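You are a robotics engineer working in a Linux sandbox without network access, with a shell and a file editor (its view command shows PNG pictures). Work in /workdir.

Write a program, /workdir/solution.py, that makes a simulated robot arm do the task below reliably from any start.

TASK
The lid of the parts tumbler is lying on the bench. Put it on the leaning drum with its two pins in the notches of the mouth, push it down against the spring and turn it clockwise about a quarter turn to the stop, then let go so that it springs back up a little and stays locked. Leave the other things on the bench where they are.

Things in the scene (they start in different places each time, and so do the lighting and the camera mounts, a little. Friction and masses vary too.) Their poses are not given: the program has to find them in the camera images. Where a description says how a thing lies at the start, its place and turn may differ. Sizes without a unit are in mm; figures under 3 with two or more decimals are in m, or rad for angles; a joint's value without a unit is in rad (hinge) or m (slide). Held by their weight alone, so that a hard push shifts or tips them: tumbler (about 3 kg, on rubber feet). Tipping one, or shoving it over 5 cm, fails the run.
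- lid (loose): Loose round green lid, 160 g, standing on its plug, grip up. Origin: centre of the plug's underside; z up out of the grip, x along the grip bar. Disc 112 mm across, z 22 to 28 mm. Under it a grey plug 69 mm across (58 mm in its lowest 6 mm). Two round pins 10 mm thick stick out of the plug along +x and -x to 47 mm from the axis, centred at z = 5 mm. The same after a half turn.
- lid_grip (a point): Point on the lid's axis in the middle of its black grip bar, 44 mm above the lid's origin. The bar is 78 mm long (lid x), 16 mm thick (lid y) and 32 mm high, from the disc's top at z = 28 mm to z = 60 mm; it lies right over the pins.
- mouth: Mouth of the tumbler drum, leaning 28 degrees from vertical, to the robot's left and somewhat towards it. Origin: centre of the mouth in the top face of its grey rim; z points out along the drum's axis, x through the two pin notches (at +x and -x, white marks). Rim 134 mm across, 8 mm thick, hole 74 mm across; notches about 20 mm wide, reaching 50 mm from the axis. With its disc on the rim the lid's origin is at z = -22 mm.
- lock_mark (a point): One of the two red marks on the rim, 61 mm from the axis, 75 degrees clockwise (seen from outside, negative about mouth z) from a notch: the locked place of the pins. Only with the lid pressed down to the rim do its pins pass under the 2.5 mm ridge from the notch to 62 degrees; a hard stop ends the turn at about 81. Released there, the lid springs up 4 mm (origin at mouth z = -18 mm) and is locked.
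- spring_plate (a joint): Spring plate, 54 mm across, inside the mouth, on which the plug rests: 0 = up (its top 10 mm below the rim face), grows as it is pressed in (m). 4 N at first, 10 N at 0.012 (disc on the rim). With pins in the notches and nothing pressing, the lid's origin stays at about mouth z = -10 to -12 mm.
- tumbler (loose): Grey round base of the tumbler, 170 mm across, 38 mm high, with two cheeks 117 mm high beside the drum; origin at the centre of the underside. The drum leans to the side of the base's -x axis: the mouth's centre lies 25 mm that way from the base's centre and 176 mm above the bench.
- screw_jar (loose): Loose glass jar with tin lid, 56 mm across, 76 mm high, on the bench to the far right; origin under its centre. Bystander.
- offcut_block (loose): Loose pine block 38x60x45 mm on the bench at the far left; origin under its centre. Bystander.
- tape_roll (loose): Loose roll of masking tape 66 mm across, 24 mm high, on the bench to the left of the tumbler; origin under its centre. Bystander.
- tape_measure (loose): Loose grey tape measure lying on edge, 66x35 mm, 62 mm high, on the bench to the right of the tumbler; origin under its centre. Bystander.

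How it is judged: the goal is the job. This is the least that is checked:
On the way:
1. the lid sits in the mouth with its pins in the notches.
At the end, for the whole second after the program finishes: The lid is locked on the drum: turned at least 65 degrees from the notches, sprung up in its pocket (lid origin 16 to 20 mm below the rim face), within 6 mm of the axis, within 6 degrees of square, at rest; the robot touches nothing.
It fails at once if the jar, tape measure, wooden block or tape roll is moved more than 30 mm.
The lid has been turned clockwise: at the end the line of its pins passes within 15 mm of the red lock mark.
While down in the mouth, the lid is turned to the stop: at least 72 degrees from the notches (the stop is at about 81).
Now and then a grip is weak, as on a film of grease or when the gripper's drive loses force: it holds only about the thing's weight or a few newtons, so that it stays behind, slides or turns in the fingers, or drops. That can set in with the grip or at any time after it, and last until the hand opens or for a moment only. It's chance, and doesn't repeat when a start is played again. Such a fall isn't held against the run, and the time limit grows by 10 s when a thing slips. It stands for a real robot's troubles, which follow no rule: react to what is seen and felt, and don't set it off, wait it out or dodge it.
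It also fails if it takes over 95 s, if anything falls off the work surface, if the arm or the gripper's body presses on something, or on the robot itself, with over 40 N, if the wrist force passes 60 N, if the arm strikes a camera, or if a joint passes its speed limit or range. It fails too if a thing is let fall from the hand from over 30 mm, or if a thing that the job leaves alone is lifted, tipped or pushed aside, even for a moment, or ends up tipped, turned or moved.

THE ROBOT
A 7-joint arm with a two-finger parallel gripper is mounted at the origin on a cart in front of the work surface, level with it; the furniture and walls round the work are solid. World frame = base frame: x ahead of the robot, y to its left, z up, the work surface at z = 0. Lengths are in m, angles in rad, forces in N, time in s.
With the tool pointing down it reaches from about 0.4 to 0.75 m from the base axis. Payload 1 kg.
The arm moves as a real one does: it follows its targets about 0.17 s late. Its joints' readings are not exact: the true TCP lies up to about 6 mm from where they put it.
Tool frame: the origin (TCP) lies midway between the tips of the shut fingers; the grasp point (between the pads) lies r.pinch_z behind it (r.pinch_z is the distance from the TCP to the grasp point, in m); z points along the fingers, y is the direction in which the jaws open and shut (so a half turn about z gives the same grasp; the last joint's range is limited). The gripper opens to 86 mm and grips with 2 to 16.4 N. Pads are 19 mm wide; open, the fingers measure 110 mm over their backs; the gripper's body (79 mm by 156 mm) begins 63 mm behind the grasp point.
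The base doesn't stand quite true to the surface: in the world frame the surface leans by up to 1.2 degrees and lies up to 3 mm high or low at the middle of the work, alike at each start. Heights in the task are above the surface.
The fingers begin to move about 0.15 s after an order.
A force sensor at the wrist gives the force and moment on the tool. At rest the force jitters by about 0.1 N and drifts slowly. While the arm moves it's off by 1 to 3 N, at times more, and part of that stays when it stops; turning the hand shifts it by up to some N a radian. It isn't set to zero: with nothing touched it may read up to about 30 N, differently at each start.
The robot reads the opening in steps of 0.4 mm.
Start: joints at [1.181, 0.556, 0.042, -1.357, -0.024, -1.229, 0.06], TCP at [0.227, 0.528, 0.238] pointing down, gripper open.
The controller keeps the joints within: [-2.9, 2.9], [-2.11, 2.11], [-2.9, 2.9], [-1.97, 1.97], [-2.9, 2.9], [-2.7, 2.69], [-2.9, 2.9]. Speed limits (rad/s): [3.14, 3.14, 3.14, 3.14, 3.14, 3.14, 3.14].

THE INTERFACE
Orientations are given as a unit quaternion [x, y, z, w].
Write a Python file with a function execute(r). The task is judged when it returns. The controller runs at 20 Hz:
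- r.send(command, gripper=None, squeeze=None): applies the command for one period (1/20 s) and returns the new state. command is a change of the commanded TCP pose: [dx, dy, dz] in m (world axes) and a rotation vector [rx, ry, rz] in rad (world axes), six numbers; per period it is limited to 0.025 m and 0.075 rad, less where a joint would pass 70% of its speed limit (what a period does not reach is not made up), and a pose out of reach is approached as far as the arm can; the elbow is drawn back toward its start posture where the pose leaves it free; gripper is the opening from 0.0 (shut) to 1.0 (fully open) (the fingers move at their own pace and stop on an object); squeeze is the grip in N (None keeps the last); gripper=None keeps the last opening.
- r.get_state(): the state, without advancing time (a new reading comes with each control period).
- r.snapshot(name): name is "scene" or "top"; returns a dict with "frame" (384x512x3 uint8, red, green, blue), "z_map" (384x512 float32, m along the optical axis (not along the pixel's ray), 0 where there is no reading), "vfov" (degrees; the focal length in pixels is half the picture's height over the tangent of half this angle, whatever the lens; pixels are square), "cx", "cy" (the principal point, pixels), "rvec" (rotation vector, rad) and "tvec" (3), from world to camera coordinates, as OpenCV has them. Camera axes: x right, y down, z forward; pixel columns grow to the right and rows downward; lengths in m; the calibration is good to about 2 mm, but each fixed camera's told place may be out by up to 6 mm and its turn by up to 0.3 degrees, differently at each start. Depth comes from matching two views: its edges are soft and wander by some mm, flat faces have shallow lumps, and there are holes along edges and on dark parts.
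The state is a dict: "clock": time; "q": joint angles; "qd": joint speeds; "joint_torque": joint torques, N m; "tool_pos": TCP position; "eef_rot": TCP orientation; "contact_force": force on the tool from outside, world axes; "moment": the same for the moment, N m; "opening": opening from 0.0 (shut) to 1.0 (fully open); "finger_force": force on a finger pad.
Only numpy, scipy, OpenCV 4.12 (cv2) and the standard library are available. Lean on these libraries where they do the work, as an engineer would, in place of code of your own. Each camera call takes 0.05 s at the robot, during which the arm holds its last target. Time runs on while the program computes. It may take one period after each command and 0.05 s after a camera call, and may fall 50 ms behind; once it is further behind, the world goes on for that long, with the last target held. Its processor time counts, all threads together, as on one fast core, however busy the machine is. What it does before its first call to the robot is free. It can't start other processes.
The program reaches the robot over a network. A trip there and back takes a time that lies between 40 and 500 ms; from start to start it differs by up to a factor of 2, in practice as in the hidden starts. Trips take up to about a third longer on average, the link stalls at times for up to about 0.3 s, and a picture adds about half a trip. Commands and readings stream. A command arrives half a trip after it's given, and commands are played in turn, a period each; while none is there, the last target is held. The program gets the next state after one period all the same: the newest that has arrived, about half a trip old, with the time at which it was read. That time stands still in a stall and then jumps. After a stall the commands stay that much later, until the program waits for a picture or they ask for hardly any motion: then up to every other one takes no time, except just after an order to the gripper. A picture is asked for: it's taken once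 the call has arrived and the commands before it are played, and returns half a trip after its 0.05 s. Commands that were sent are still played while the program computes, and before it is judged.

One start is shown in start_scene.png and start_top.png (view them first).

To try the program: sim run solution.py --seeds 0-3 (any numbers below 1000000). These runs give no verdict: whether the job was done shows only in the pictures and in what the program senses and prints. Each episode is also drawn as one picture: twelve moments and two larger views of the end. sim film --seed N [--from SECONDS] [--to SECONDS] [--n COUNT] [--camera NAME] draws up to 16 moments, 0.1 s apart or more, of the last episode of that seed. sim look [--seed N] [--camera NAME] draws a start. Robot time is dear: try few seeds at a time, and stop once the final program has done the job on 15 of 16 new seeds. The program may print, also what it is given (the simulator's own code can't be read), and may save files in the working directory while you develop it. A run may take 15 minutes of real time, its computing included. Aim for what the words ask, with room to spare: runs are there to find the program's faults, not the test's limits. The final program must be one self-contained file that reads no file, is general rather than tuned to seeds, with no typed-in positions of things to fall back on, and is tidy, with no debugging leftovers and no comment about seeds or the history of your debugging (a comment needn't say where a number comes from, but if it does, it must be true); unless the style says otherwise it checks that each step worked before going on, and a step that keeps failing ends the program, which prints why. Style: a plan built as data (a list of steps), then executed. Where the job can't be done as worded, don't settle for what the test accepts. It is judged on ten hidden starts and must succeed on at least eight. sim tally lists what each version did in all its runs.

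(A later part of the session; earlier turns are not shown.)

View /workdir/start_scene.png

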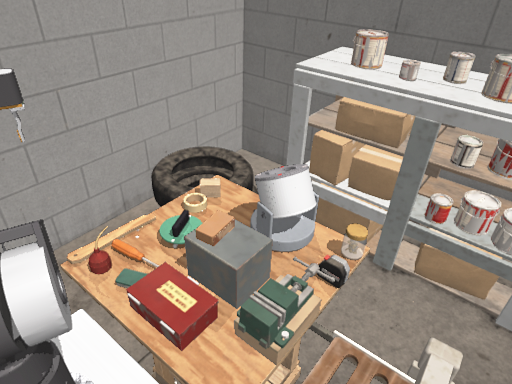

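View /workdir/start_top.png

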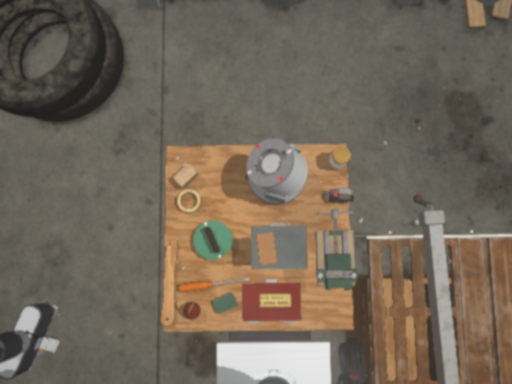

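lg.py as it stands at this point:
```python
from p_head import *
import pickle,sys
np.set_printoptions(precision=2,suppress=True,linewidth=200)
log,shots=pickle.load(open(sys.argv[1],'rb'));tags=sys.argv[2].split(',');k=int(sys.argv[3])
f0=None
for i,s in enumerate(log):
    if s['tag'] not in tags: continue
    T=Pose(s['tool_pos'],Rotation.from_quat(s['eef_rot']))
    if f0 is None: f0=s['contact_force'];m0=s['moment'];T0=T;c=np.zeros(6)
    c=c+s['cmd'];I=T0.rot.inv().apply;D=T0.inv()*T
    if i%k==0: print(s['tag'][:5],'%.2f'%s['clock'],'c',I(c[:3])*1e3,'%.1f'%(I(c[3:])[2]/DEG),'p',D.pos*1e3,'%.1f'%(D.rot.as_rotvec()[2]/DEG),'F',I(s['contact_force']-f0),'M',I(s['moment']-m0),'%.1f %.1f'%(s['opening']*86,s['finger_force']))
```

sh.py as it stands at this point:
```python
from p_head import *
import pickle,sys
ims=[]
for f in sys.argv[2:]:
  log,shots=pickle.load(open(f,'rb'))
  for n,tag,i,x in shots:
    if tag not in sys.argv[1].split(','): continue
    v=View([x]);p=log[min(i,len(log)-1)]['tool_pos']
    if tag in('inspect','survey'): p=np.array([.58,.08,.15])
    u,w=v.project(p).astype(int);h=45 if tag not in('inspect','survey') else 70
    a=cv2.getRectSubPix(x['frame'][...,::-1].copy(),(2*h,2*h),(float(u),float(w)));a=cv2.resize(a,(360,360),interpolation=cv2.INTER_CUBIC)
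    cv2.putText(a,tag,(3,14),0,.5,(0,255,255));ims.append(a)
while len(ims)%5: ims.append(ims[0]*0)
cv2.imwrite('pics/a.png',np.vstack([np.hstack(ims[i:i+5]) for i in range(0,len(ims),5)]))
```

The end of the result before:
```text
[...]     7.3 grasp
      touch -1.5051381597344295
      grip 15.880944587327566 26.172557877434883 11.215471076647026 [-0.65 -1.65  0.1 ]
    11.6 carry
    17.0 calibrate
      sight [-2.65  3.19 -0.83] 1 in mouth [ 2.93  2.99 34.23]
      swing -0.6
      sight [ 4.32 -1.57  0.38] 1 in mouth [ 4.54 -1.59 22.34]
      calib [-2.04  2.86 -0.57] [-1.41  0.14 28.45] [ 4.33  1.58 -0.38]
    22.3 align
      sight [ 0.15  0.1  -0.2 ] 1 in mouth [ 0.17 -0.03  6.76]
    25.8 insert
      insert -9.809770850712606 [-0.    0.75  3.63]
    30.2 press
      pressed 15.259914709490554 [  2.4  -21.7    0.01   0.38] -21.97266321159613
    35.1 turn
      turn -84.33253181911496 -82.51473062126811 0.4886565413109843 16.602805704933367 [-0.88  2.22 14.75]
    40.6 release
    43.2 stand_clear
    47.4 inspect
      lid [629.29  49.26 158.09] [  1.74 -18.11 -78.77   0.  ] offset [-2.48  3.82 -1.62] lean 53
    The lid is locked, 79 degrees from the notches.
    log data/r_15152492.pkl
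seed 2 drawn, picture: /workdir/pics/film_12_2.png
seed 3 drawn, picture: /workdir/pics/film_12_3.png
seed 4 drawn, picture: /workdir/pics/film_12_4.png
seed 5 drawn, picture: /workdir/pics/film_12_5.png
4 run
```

```bash
cd /workdir; python3 lg.py data/r_15174783.pkl grasp,release 2 | sed 's/  */ /g' | sed -n '22,75p'; echo;  python3 lg.py data/r_15140108.pkl grasp 2 | sed 's/  */ /g'; echo; python3 lg.py data/r_15151533.pkl release 3 | sed 's/  */ /g'; python3 sh.py calibrate,align,press,inspect data/r_15174783.pkl data/r_15140108.pkl
```

View /workdir/pics/a.png

```text
grasp 10.56 c [0. 0. 9.66] 0.0 p [0.34 0.82 5.78] -0.0 F [-0.01 -0.11 0.18] M [-0. 0. 0.01] 50.2 0.0
grasp 10.60 c [ 0. 0. 10.15] 0.0 p [0.35 0.86 5.99] -0.0 F [ 0. -0.28 0.08] M [-0. 0. 0.01] 50.2 0.0
grasp 10.69 c [ 0. 0. 10.65] 0.0 p [0.15 0.32 6.63] -0.0 F [ 0.37 0.26 -0.06] M [-0. -0. 0.] 50.2 0.0
grasp 10.85 c [ 0. 0. 11.14] 0.0 p [0.09 0.2 7.49] -0.0 F [-0.12 -0.03 0.03] M [-0. 0. 0.] 50.2 0.0
grasp 10.95 c [ 0. 0. 11.64] 0.0 p [0.09 0.15 7.99] -0.0 F [-0.16 0.02 0.05] M [0. 0. 0.01] 50.2 0.0
grasp 11.00 c [ 0. 0. 12.13] 0.0 p [0.07 0.13 8.26] -0.0 F [-0.07 0.05 0.12] M [0. 0. 0.] 50.2 0.0
grasp 11.08 c [ 0. 0. 12.63] 0.0 p [0.06 0.13 8.67] -0.0 F [-0.16 -0.03 -0.09] M [0.01 0. 0.01] 50.2 0.0
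grasp 11.26 c [ 0. 0. 13.12] 0.0 p [0.08 0.09 9.56] -0.0 F [ 0.02 0.01 -0.08] M [-0. 0. 0.01] 50.2 0.0
grasp 11.36 c [ 0. 0. 13.62] 0.0 p [ 0.05 0.1 10.04] -0.0 F [-0.22 -0.24 0.07] M [-0.01 0.01 0. ] 50.2 0.0
grasp 11.45 c [ 0. 0. 14.11] 0.0 p [ 0.05 0.09 10.5 ] -0.0 F [-0.1 -0.18 -0.09] M [-0. -0. 0.] 50.2 0.0
grasp 11.55 c [ 0. 0. 14.61] 0.0 p [ 0.05 0.1 11. ] -0.0 F [-0.01 -0.1 -0.17] M [-0.01 0. 0.01] 50.2 0.0
grasp 11.61 c [ 0. 0. 15.1] 0.0 p [ 0.06 0.07 11.3 ] -0.0 F [ 0.2 -0.24 0.08] M [-0. 0.01 0. ] 50.2 0.0
grasp 11.68 c [ 0. 0. 15.6] 0.0 p [ 0.06 0.08 11.63] -0.0 F [-0.1 -0.38 0.03] M [-0.01 0. 0.01] 50.2 0.0
grasp 11.83 c [ 0. 0. 16.1] 0.0 p [ 0.05 0.09 12.4 ] -0.0 F [-0.22 0.07 -0.19] M [-0. 0.01 0. ] 50.2 0.0
grasp 11.94 c [ 0. 0. 16.59] 0.0 p [ 0.06 0.11 12.65] -0.0 F [-0.03 -0.53 -2.21] M [0.04 0.03 0.01] 50.2 1.1
grasp 12.05 c [-0.01 0.06 10.18] -0.0 p [ 0.08 0.21 12.72] 0.0 F [ 0.01 -1.37 -4.85] M [0.18 0.02 0.01] 49.8 2.3
grasp 12.12 c [-0.01 0.06 10.18] -0.0 p [ 0.08 0.22 12.73] 0.0 F [ 0.06 -2.13 -7.18] M [ 0.29 0.02 -0. ] 49.8 3.5
grasp 12.22 c [-0.01 0.06 10.18] -0.0 p [ 0.06 0.21 12.76] -0.0 F [ 0.15 -2.71 -9.44] M [0.39 0.03 0.01] 49.8 4.6
grasp 12.32 c [-0.01 0.06 10.18] -0.0 p [ 0.06 0.22 12.78] -0.0 F [ 0.2 -3.56 -11.51] M [0.49 0.03 0.01] 49.8 5.7
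grasp 12.45 c [-0.01 0.06 10.18] -0.0 p [ 0.08 0.23 12.8 ] -0.0 F [ 0.24 -4.27 -14.24] M [0.64 0.05 0.01] 49.8 7.1
grasp 12.53 c [-0.01 0.06 10.18] -0.0 p [ 0.04 0.23 12.81] -0.0 F [ 0.23 -4.88 -16.02] M [0.72 0.05 0.02] 49.8 8.0
grasp 12.65 c [-0.01 0.06 10.18] -0.0 p [ 0.06 0.2 12.84] -0.0 F [ 0.35 -4.95 -16.27] M [0.73 0.07 0.01] 49.8 8.1
grasp 12.75 c [-0.01 0.06 10.18] -0.0 p [ 0.07 0.21 12.81] -0.0 F [ 0.79 -3.02 -14.11] M [0.37 0.15 0.01] 49.8 7.0
grasp 12.82 c [-0.01 0.06 10.18] -0.0 p [ 0.06 0.23 12.78] -0.0 F [ 0.83 -2.44 -13.39] M [0.22 0.16 0.01] 49.8 6.6
grasp 12.88 c [-0.01 0.06 10.18] -0.0 p [ 0.04 0.21 12.77] -0.0 F [ 0.93 -2.06 -12.91] M [0.14 0.18 0.01] 49.8 6.4
grasp 13.05 c [-0.01 0.06 10.18] -0.0 p [-0.52 1.99 12.81] -0.0 F [ 0.41 2.59 -6.3 ] M [-0.63 0.07 -0.01] 34.6 3.1
grasp 13.12 c [-0.01 0.06 10.18] -0.0 p [-0.25 -0.38 12.75] -0.0 F [ 2.13 -3.97 -16.12] M [ 0.46 0.32 -0.01] 21.3 13.1
grasp 13.20 c [-0.01 0.06 10.18] -0.0 p [-0.77 -2.39 12.71] -0.0 F [ 0.01 -4.42 -13.51] M [ 0.67 -0.05 0.03] 16.2 9.0
grasp 13.32 c [-0.01 0.06 10.18] -0.0 p [-1.15 -0.85 12.77] -0.0 F [-0.38 -1.01 -9.22] M [ 0.03 -0.09 0.01] 19.1 5.0
grasp 13.45 c [-0.01 0.06 10.18] -0.0 p [-0.85 -0.74 12.74] -0.0 F [ 0. -1.39 -9.48] M [0.06 0. 0. ] 19.1 5.2
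grasp 13.53 c [-0.01 0.06 10.18] -0.0 p [-0.84 -0.75 12.75] -0.0 F [ 0.07 -1.17 -9.47] M [0.05 0.01 0.01] 19.1 5.1
grasp 13.62 c [-0.01 0.06 10.18] -0.0 p [-0.83 -0.75 12.77] -0.0 F [ 0.09 -1.22 -9.48] M [0.06 0.01 0.01] 19.1 5.1
grasp 13.72 c [-0.01 0.06 10.18] -0.0 p [-0.83 -0.75 12.76] -0.0 F [-0. -1.11 -9.45] M [0.05 0.01 0. ] 19.1 5.1
grasp 13.86 c [-0.01 0.06 10.18] -0.0 p [-0.84 -0.74 12.75] -0.0 F [-0.02 -1.18 -9.31] M [0.05 0.01 0.01] 19.1 5.1
grasp 13.95 c [-0.01 0.06 10.18] -0.0 p [-0.83 -0.76 12.75] -0.0 F [ 0.09 -1.22 -9.26] M [0.05 0.02 0.01] 19.1 5.1
grasp 14.05 c [-0.01 0.06 10.18] -0.0 p [-0.83 -0.74 12.75] -0.0 F [ 0.11 -1. -9.48] M [0.05 0.02 0.01] 19.1 5.1
grasp 14.14 c [-0.01 0.06 10.18] -0.0 p [-0.83 -0.76 12.75] -0.0 F [ 0.18 -1.14 -9.47] M [0.05 0.01 0.01] 19.1 5.1
grasp 14.24 c [-0.01 0.06 10.18] -0.0 p [-0.83 -0.75 12.75] -0.0 F [ 0.13 -1.2 -9.32] M [0.05 0.01 0.02] 19.1 5.1
grasp 14.34 c [-0.01 0.06 10.18] -0.0 p [-0.83 -0.76 12.76] -0.0 F [ 0.2 -1.12 -9.2 ] M [0.05 0.01 0.01] 19.1 5.1
relea 14.45 c [-0.46 -0.37 10.98] -0.0 p [-0.83 -0.74 12.74] -0.0 F [ 0.1 -1.08 -9.3 ] M [0.05 0.01 0.01] 19.1 5.1
relea 14.54 c [-0.9 -0.81 11.79] -0.0 p [-0.85 -0.75 12.76] -0.0 F [ 0.14 -1.32 -9.33] M [0.06 0.02 0.01] 19.1 5.1
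relea 14.65 c [-0.9 -0.81 11.79] -0.0 p [-0.85 -0.76 12.76] -0.0 F [-0.04 -1.12 -9.36] M [0.05 0.01 0.02] 19.1 5.1
relea 14.75 c [-0.9 -0.81 11.79] -0.0 p [-0.84 -0.75 12.76] -0.0 F [-0.04 -1.04 -9.34] M [0.05 0.02 0. ] 19.1 5.1
relea 14.84 c [-0.9 -0.81 11.79] -0.0 p [-0.85 -0.76 12.75] -0.0 F [ 0.02 -1.18 -9.27] M [0.05 0.01 0.01] 19.1 5.1
relea 14.94 c [-0.9 -0.81 11.79] -0.0 p [-0.84 -0.76 12.76] -0.1 F [ 0.25 -1.22 -9.19] M [0.05 0.06 0.01] 19.1 5.0
relea 15.04 c [-0.9 -0.81 11.66] -0.0 p [-0.89 -0.72 12.76] -0.0 F [ 0.33 -1.47 -9.31] M [0.08 0.06 0. ] 19.1 5.1
relea 15.13 c [-0.9 -0.81 10.75] -0.0 p [-0.98 -0.4 12.77] -0.0 F [ 0.23 -1.67 -9.4 ] M [0.11 0.02 0.01] 19.9 5.1
relea 15.23 c [-0.9 -0.81 9.2 ] -0.0 p [-0.97 0.03 12.79] -0.0 F [ 0.04 -1.72 -9.18] M [ 0.05 -0.01 0.01] 20.6 4.7
relea 15.32 c [-0.9 -0.81 7.29] -0.0 p [-0.98 -1.15 12.77] -0.0 F [ 0.32 -3.41 -12.06] M [0.4 0. 0.01] 23.5 6.0
relea 15.43 c [-0.9 -0.81 5.31] -0.0 p [-0.97 -1.38 12.76] -0.1 F [ 0.47 -3.65 -13.25] M [ 0.5 0.05 -0.01] 24.2 6.6
relea 15.55 c [-0.9 -0.81 3.54] -0.0 p [-0.98 -1.4 12.77] -0.0 F [ 0.66 -3.62 -13.24] M [0.5 0.07 0. ] 24.2 6.6
relea 15.64 c [-0.9 -0.81 2.28] -0.0 p [-0.94 -1.4 12.78] -0.0 F [ 0.79 -3.8 -13.44] M [ 0.52 0.1 -0.01] 24.2 6.7
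relea 15.76 c [-0.9 -0.81 1.79] -0.0 p [-1. -1.38 12.76] -0.0 F [ 0.87 -3.74 -13.42] M [ 0.52 0.1 -0.01] 24.2 6.7
relea 15.85 c [-0.9 -0.81 1.79] -0.0 p [-0.98 -1.44 12.73] -0.0 F [ 0.74 -3.03 -10.01] M [0.39 0.09 0. ] 24.2 4.9

grasp 10.43 c [0. 0. 0.] 0.0 p [-0.02 -0.22 -0.36] 0.0 F [-0.07 0.28 -0.21] M [ 0. 0.01 -0. ] 50.2 0.0
grasp 10.54 c [0. 0. 0.] 0.0 p [-0.04 -0.32 -0.66] 0.0 F [ 0.03 0.21 -0.32] M [-0. 0. 0.] 50.2 0.0
grasp 10.62 c [-0. -0. 0.49] 0.0 p [-0.06 -0.37 -0.81] -0.0 F [ 0.06 0.13 -0.24] M [-0.01 -0. 0. ] 50.2 0.0
grasp 10.72 c [-0. -0. 0.98] 0.0 p [-0.06 -0.38 -0.86] 0.0 F [ 0.07 0.21 -0.16] M [-0. -0.01 0. ] 50.2 0.0
grasp 10.82 c [-0. -0. 1.47] 0.0 p [-0.06 -0.41 -0.92] 0.0 F [ 0.05 0.19 -0.09] M [-0.01 -0. 0. ] 50.2 0.0
grasp 10.91 c [-0. -0. 1.96] 0.0 p [-0.06 -0.4 -0.91] 0.0 F [-0.04 0.13 -0.21] M [-0. -0. 0.] 50.2 0.0
grasp 10.97 c [-0. -0. 2.45] 0.0 p [-0.07 -0.41 -0.92] 0.0 F [-0.01 0.17 -0.06] M [ 0.01 -0. 0.01] 50.2 0.0
grasp 11.13 c [-0. -0.01 2.94] 0.0 p [-0.06 -0.44 -0.94] -0.0 F [-0.14 0.12 -0.26] M [ 0. -0.01 0. ] 50.2 0.0
grasp 11.23 c [-0. -0.01 3.43] 0.0 p [-0.05 -0.45 -0.92] -0.0 F [-0.02 0.12 -0.22] M [ 0. -0. 0.01] 50.2 0.0
grasp 11.33 c [-0. -0.01 3.92] 0.0 p [-0.08 -0.46 -0.72] -0.0 F [-0.05 0.18 -0.11] M [-0. -0. 0.01] 50.2 0.0
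grasp 11.43 c [-0. -0.01 4.42] 0.0 p [-0.09 -0.59 -0.55] -0.0 F [-0.17 0.17 -0.18] M [-0.01 -0. 0. ] 50.2 0.0
grasp 11.53 c [-0. -0.01 4.91] 0.0 p [-0.07 -0.67 -0.36] -0.0 F [-0.16 0.09 0.02] M [ 0. -0. 0.] 50.2 0.0
grasp 11.60 c [-0. -0.01 5.4 ] 0.0 p [-0.08 -0.78 -0.23] -0.0 F [-0.13 0.13 -0.11] M [-0. -0.01 0. ] 50.2 0.0
grasp 11.67 c [-0. -0.01 5.89] 0.0 p [-0.1 -0.85 -0.09] 0.0 F [-0.27 -0.15 -0.05] M [ 0.01 -0. 0.01] 50.2 0.0
grasp 11.82 c [-0. -0.01 6.38] 0.0 p [-0.11 -1.07 0.2 ] -0.0 F [ 0.05 -0.1 -0.11] M [0.01 0. 0.01] 50.2 0.0
grasp 11.92 c [-0. -0.01 6.87] 0.0 p [-0.12 -1.24 0.37] -0.0 F [-0.05 0.02 -0.31] M [0. 0. 0.] 50.2 0.0
grasp 12.03 c [-0. -0.01 7.36] 0.0 p [-0.14 -1.38 0.59] -0.0 F [ 0.04 -0.03 -0.07] M [0. 0. 0.01] 50.2 0.0
grasp 12.13 c [-0. -0.01 7.85] 0.0 p [-0.12 -1.27 1.63] -0.0 F [-0.06 -0.24 -0.16] M [0.01 0. 0. ] 50.2 0.0
grasp 12.23 c [-0. -0.01 8.34] 0.0 p [-0.1 -0.73 2.87] 0.0 F [-0.29 -0.21 0.13] M [0.01 0. 0. ] 50.2 0.0
grasp 12.32 c [-0. -0.02 8.83] 0.0 p [-0.09 -0.66 3.61] -0.0 F [-0.33 -0.08 -0.32] M [ 0. -0. 0.01] 50.2 0.0
grasp 12.43 c [-0. -0.02 9.32] 0.0 p [-0.1 -0.55 4.38] -0.0 F [-0.25 -0.12 -0.15] M [ 0.02 -0.01 0.01] 50.2 0.0
grasp 12.52 c [-0. -0.02 9.81] 0.0 p [-0.06 -0.5 4.95] -0.0 F [-0.07 -0.21 -0.16] M [ 0.01 -0.01 0.01] 50.2 0.0
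grasp 12.63 c [-0. -0.02 10.3 ] 0.0 p [-0.06 -0.47 5.58] -0.0 F [-0.17 -0.23 -0.3 ] M [ 0.01 -0.01 0.02] 50.2 0.0
grasp 12.72 c [-0. -0.02 10.79] 0.0 p [-0.06 -0.47 6.01] -0.0 F [-0.29 0.01 -0.35] M [ 0. -0.01 0. ] 50.2 0.0
grasp 12.84 c [-0. -0.02 11.28] 0.0 p [-0.08 -0.45 6.64] -0.0 F [ 0.01 -0.14 -0.28] M [ 0. -0. 0.01] 50.2 0.0
grasp 12.93 c [-0. -0.02 11.77] 0.0 p [-0.07 -0.43 7.1 ] -0.0 F [-0.04 0.1 -0.31] M [ 0. -0. 0.] 50.2 0.0
grasp 13.02 c [-0. -0.02 12.26] 0.0 p [-0.06 -0.44 7.48] -0.0 F [-0.32 -0.09 -0.41] M [-0. -0. 0.01] 50.2 0.0
grasp 13.14 c [-0. -0.02 12.75] 0.0 p [-0.07 -0.44 8.11] -0.0 F [-0.18 -0.12 -0.33] M [-0. -0.01 0. ] 50.2 0.0
grasp 13.22 c [-0. -0.02 13.25] 0.0 p [-0.06 -0.44 8.48] -0.0 F [-0.26 -0.11 -0.32] M [ 0.01 -0. 0.01] 50.2 0.0
grasp 13.28 c [-0. -0.02 13.74] 0.0 p [-0.06 -0.46 8.53] -0.0 F [-0.52 0.4 -2.58] M [-0.01 -0.07 0.01] 50.2 1.2
grasp 13.43 c [-0.05 -0.6 7.68] -0.0 p [-0.05 -0.61 8.59] -0.0 F [-1.14 1.56 -6.62] M [-0.16 -0.15 -0.01] 49.8 3.2
grasp 13.53 c [-0.06 -0.8 5.56] -0.0 p [-0.05 -0.67 8.62] -0.0 F [-1.13 2.4 -9.13] M [-0.24 -0.21 -0.02] 49.8 4.4
grasp 13.62 c [-0.06 -0.8 5.56] -0.0 p [-0.04 -0.66 8.65] -0.0 F [ -1.41 3.03 -11.17] M [-0.32 -0.26 -0.02] 49.8 5.4
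grasp 13.73 c [-0.06 -0.8 5.56] -0.0 p [-0.05 -0.67 8.68] -0.0 F [ -1.71 3.73 -13.65] M [-0.41 -0.32 -0.02] 49.8 6.7
grasp 13.83 c [-0.06 -0.8 5.56] -0.0 p [-0.03 -0.66 8.71] -0.0 F [ -2.04 4.32 -15.97] M [-0.49 -0.36 -0.02] 49.8 7.8
grasp 13.90 c [-0.06 -0.8 5.56] -0.0 p [ 0.27 -1.44 8.75] -0.0 F [ -1.7 3.72 -15.93] M [-0.39 -0.3 -0.01] 49.8 7.9
grasp 14.03 c [-0.06 -0.8 5.56] -0.0 p [ 0.34 -1.59 8.78] -0.0 F [ -1.79 4.24 -17.57] M [-0.42 -0.33 -0.02] 49.8 8.7
grasp 14.13 c [-0.06 -0.8 5.56] -0.0 p [ 0.34 -1.61 8.76] -0.0 F [ -1.82 3.45 -16.67] M [-0.29 -0.34 -0.01] 49.8 8.1
grasp 14.23 c [-0.06 -0.8 5.56] -0.0 p [ 0.34 -1.55 8.64] -0.0 F [-1.12 0.72 -8.2 ] M [ 0.07 -0.2 -0.02] 49.8 3.9
grasp 14.32 c [-0.06 -0.8 5.56] -0.0 p [ 0.35 -1.49 8.6 ] -0.0 F [-0.5 -0.11 -5.07] M [ 0.17 -0.09 -0. ] 50.2 2.5
grasp 14.41 c [-0.06 -0.8 5.56] -0.0 p [ 0.22 -2.24 8.62] -0.0 F [-0.09 -2.46 -2.6 ] M [ 0.37 -0.02 0. ] 43.7 1.3
grasp 14.52 c [-0.06 -0.8 5.56] -0.0 p [-0.09 0.85 8.41] 0.0 F [-0.04 0.53 -0.27] M [-0.04 -0.01 0.01] 25.6 0.0
grasp 14.63 c [-0.06 -0.8 5.56] -0.0 p [-0.17 -0.29 7.02] -0.0 F [-0.16 -0.9 1.29] M [ 0.11 -0.01 0. ] 15.9 16.3
grasp 14.72 c [-0.06 -0.8 5.56] -0.0 p [-0.24 -0.1 6.34] -0.0 F [-0.19 0.2 1.87] M [-0.03 -0.01 0.01] 15.9 16.3
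grasp 14.82 c [-0.06 -0.8 5.56] -0.0 p [-0.13 -0.67 5.47] -0.0 F [0.35 0.01 1.41] M [ 0.01 -0.01 0. ] 15.9 16.3

relea 43.35 c [-0.04 -0.01 -0.39] 0.0 p [0. 0. 0.] 0.0 F [0. 0. 0.] M [0. 0. 0.] 16.6 29.2
relea 43.52 c [-0.36 -0.08 -3.37] 0.0 p [-0. -0.01 0.01] 0.0 F [-0.09 0.06 0. ] M [-0. 0. -0.] 16.6 29.2
relea 43.67 c [-0.41 -0.09 -3.76] 0.0 p [-0.01 0.01 -0. ] 0.0 F [-0.09 0.17 -0.1 ] M [-0.01 -0. 0.01] 16.6 29.3
relea 43.82 c [-0.41 -0.09 -3.76] 0.0 p [ 0.01 -0.01 -0.02] 0.0 F [ 0.12 0.09 -0.01] M [-0. -0. -0.] 16.6 29.3
relea 43.97 c [-0.41 -0.09 -3.76] 0.0 p [-0.02 -0.06 -0.02] 0.0 F [0.78 0.56 2.33] M [-0.1 0.17 0.01] 16.6 28.7
relea 44.11 c [-0.41 -0.08 -4.25] 0.0 p [-0.05 -0.12 -0.05] 0.1 F [2.25 0.86 5.36] M [-0.22 0.43 0.03] 16.6 27.9
relea 44.27 c [-0.41 -0.08 -6.36] 0.0 p [ 0.33 -1.73 -0.01] 1.0 F [ 3.24 -0.98 6.82] M [-0.06 0.4 0.71] 20.9 10.5
relea 44.42 c [-0.41 -0.06 -9.26] 0.0 p [ 0.35 -1.94 0.01] 1.0 F [ 3.23 -1.25 6.77] M [0.03 0.39 0.71] 21.7 10.5
relea 44.56 c [ -0.42 -0.05 -12.01] 0.0 p [ 0.36 -1.97 -0.01] 1.0 F [ 3.14 -1.25 6.82] M [0.02 0.39 0.72] 21.7 10.5
relea 44.68 c [ -0.42 -0.05 -13.64] 0.0 p [ 0.37 -2.02 -0.02] 1.0 F [ 3.5 -1.02 7.99] M [-0.01 0.46 0.7 ] 21.7 10.2
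relea 44.86 c [ -0.42 -0.05 -13.76] 0.0 p [ 0.26 -2.16 -0.1 ] 0.9 F [ 5.27 -0.33 10.58] M [-0.16 0.78 0.68] 21.7 9.4
relea 44.99 c [ -0.42 -0.05 -13.76] 0.0 p [ 0.14 -2.25 -0.16] 0.8 F [ 6.74 0.68 13.5 ] M [-0.33 1.14 0.66] 21.7 8.7
relea 45.16 c [ -0.42 -0.03 -17.92] 0.0 p [-0.33 -2.27 -0.9 ] 0.8 F [ 7.57 0.89 16.4 ] M [-0.32 1.21 0.66] 21.7 7.5
relea 45.32 c [ -0.43 0.01 -27.84] 0.0 p [-0.73 -2.26 -2.07] 0.8 F [ 7.19 1.05 16.76] M [-0.3 1.16 0.66] 21.7 7.3
relea 45.46 c [ -0.44 0.05 -39.68] 0.0 p [-0.82 -2.23 -2.33] 0.9 F [ 7.07 0.87 16.88] M [-0.3 1.15 0.66] 21.7 7.0
relea 45.62 c [ -0.45 0.09 -49.6 ] 0.0 p [-1.38 -3.83 -2.61] 0.9 F [ 6.16 -1.93 16.43] M [0.14 0.97 0.71] 26.7 5.1
relea 45.73 c [ -0.46 0.11 -53.76] 0.0 p [-2.59 -5.7 -4.2 ] 0.8 F [ 4.8 -1.35 18.6 ] M [0.09 0.71 0.76] 44.8 2.2
```

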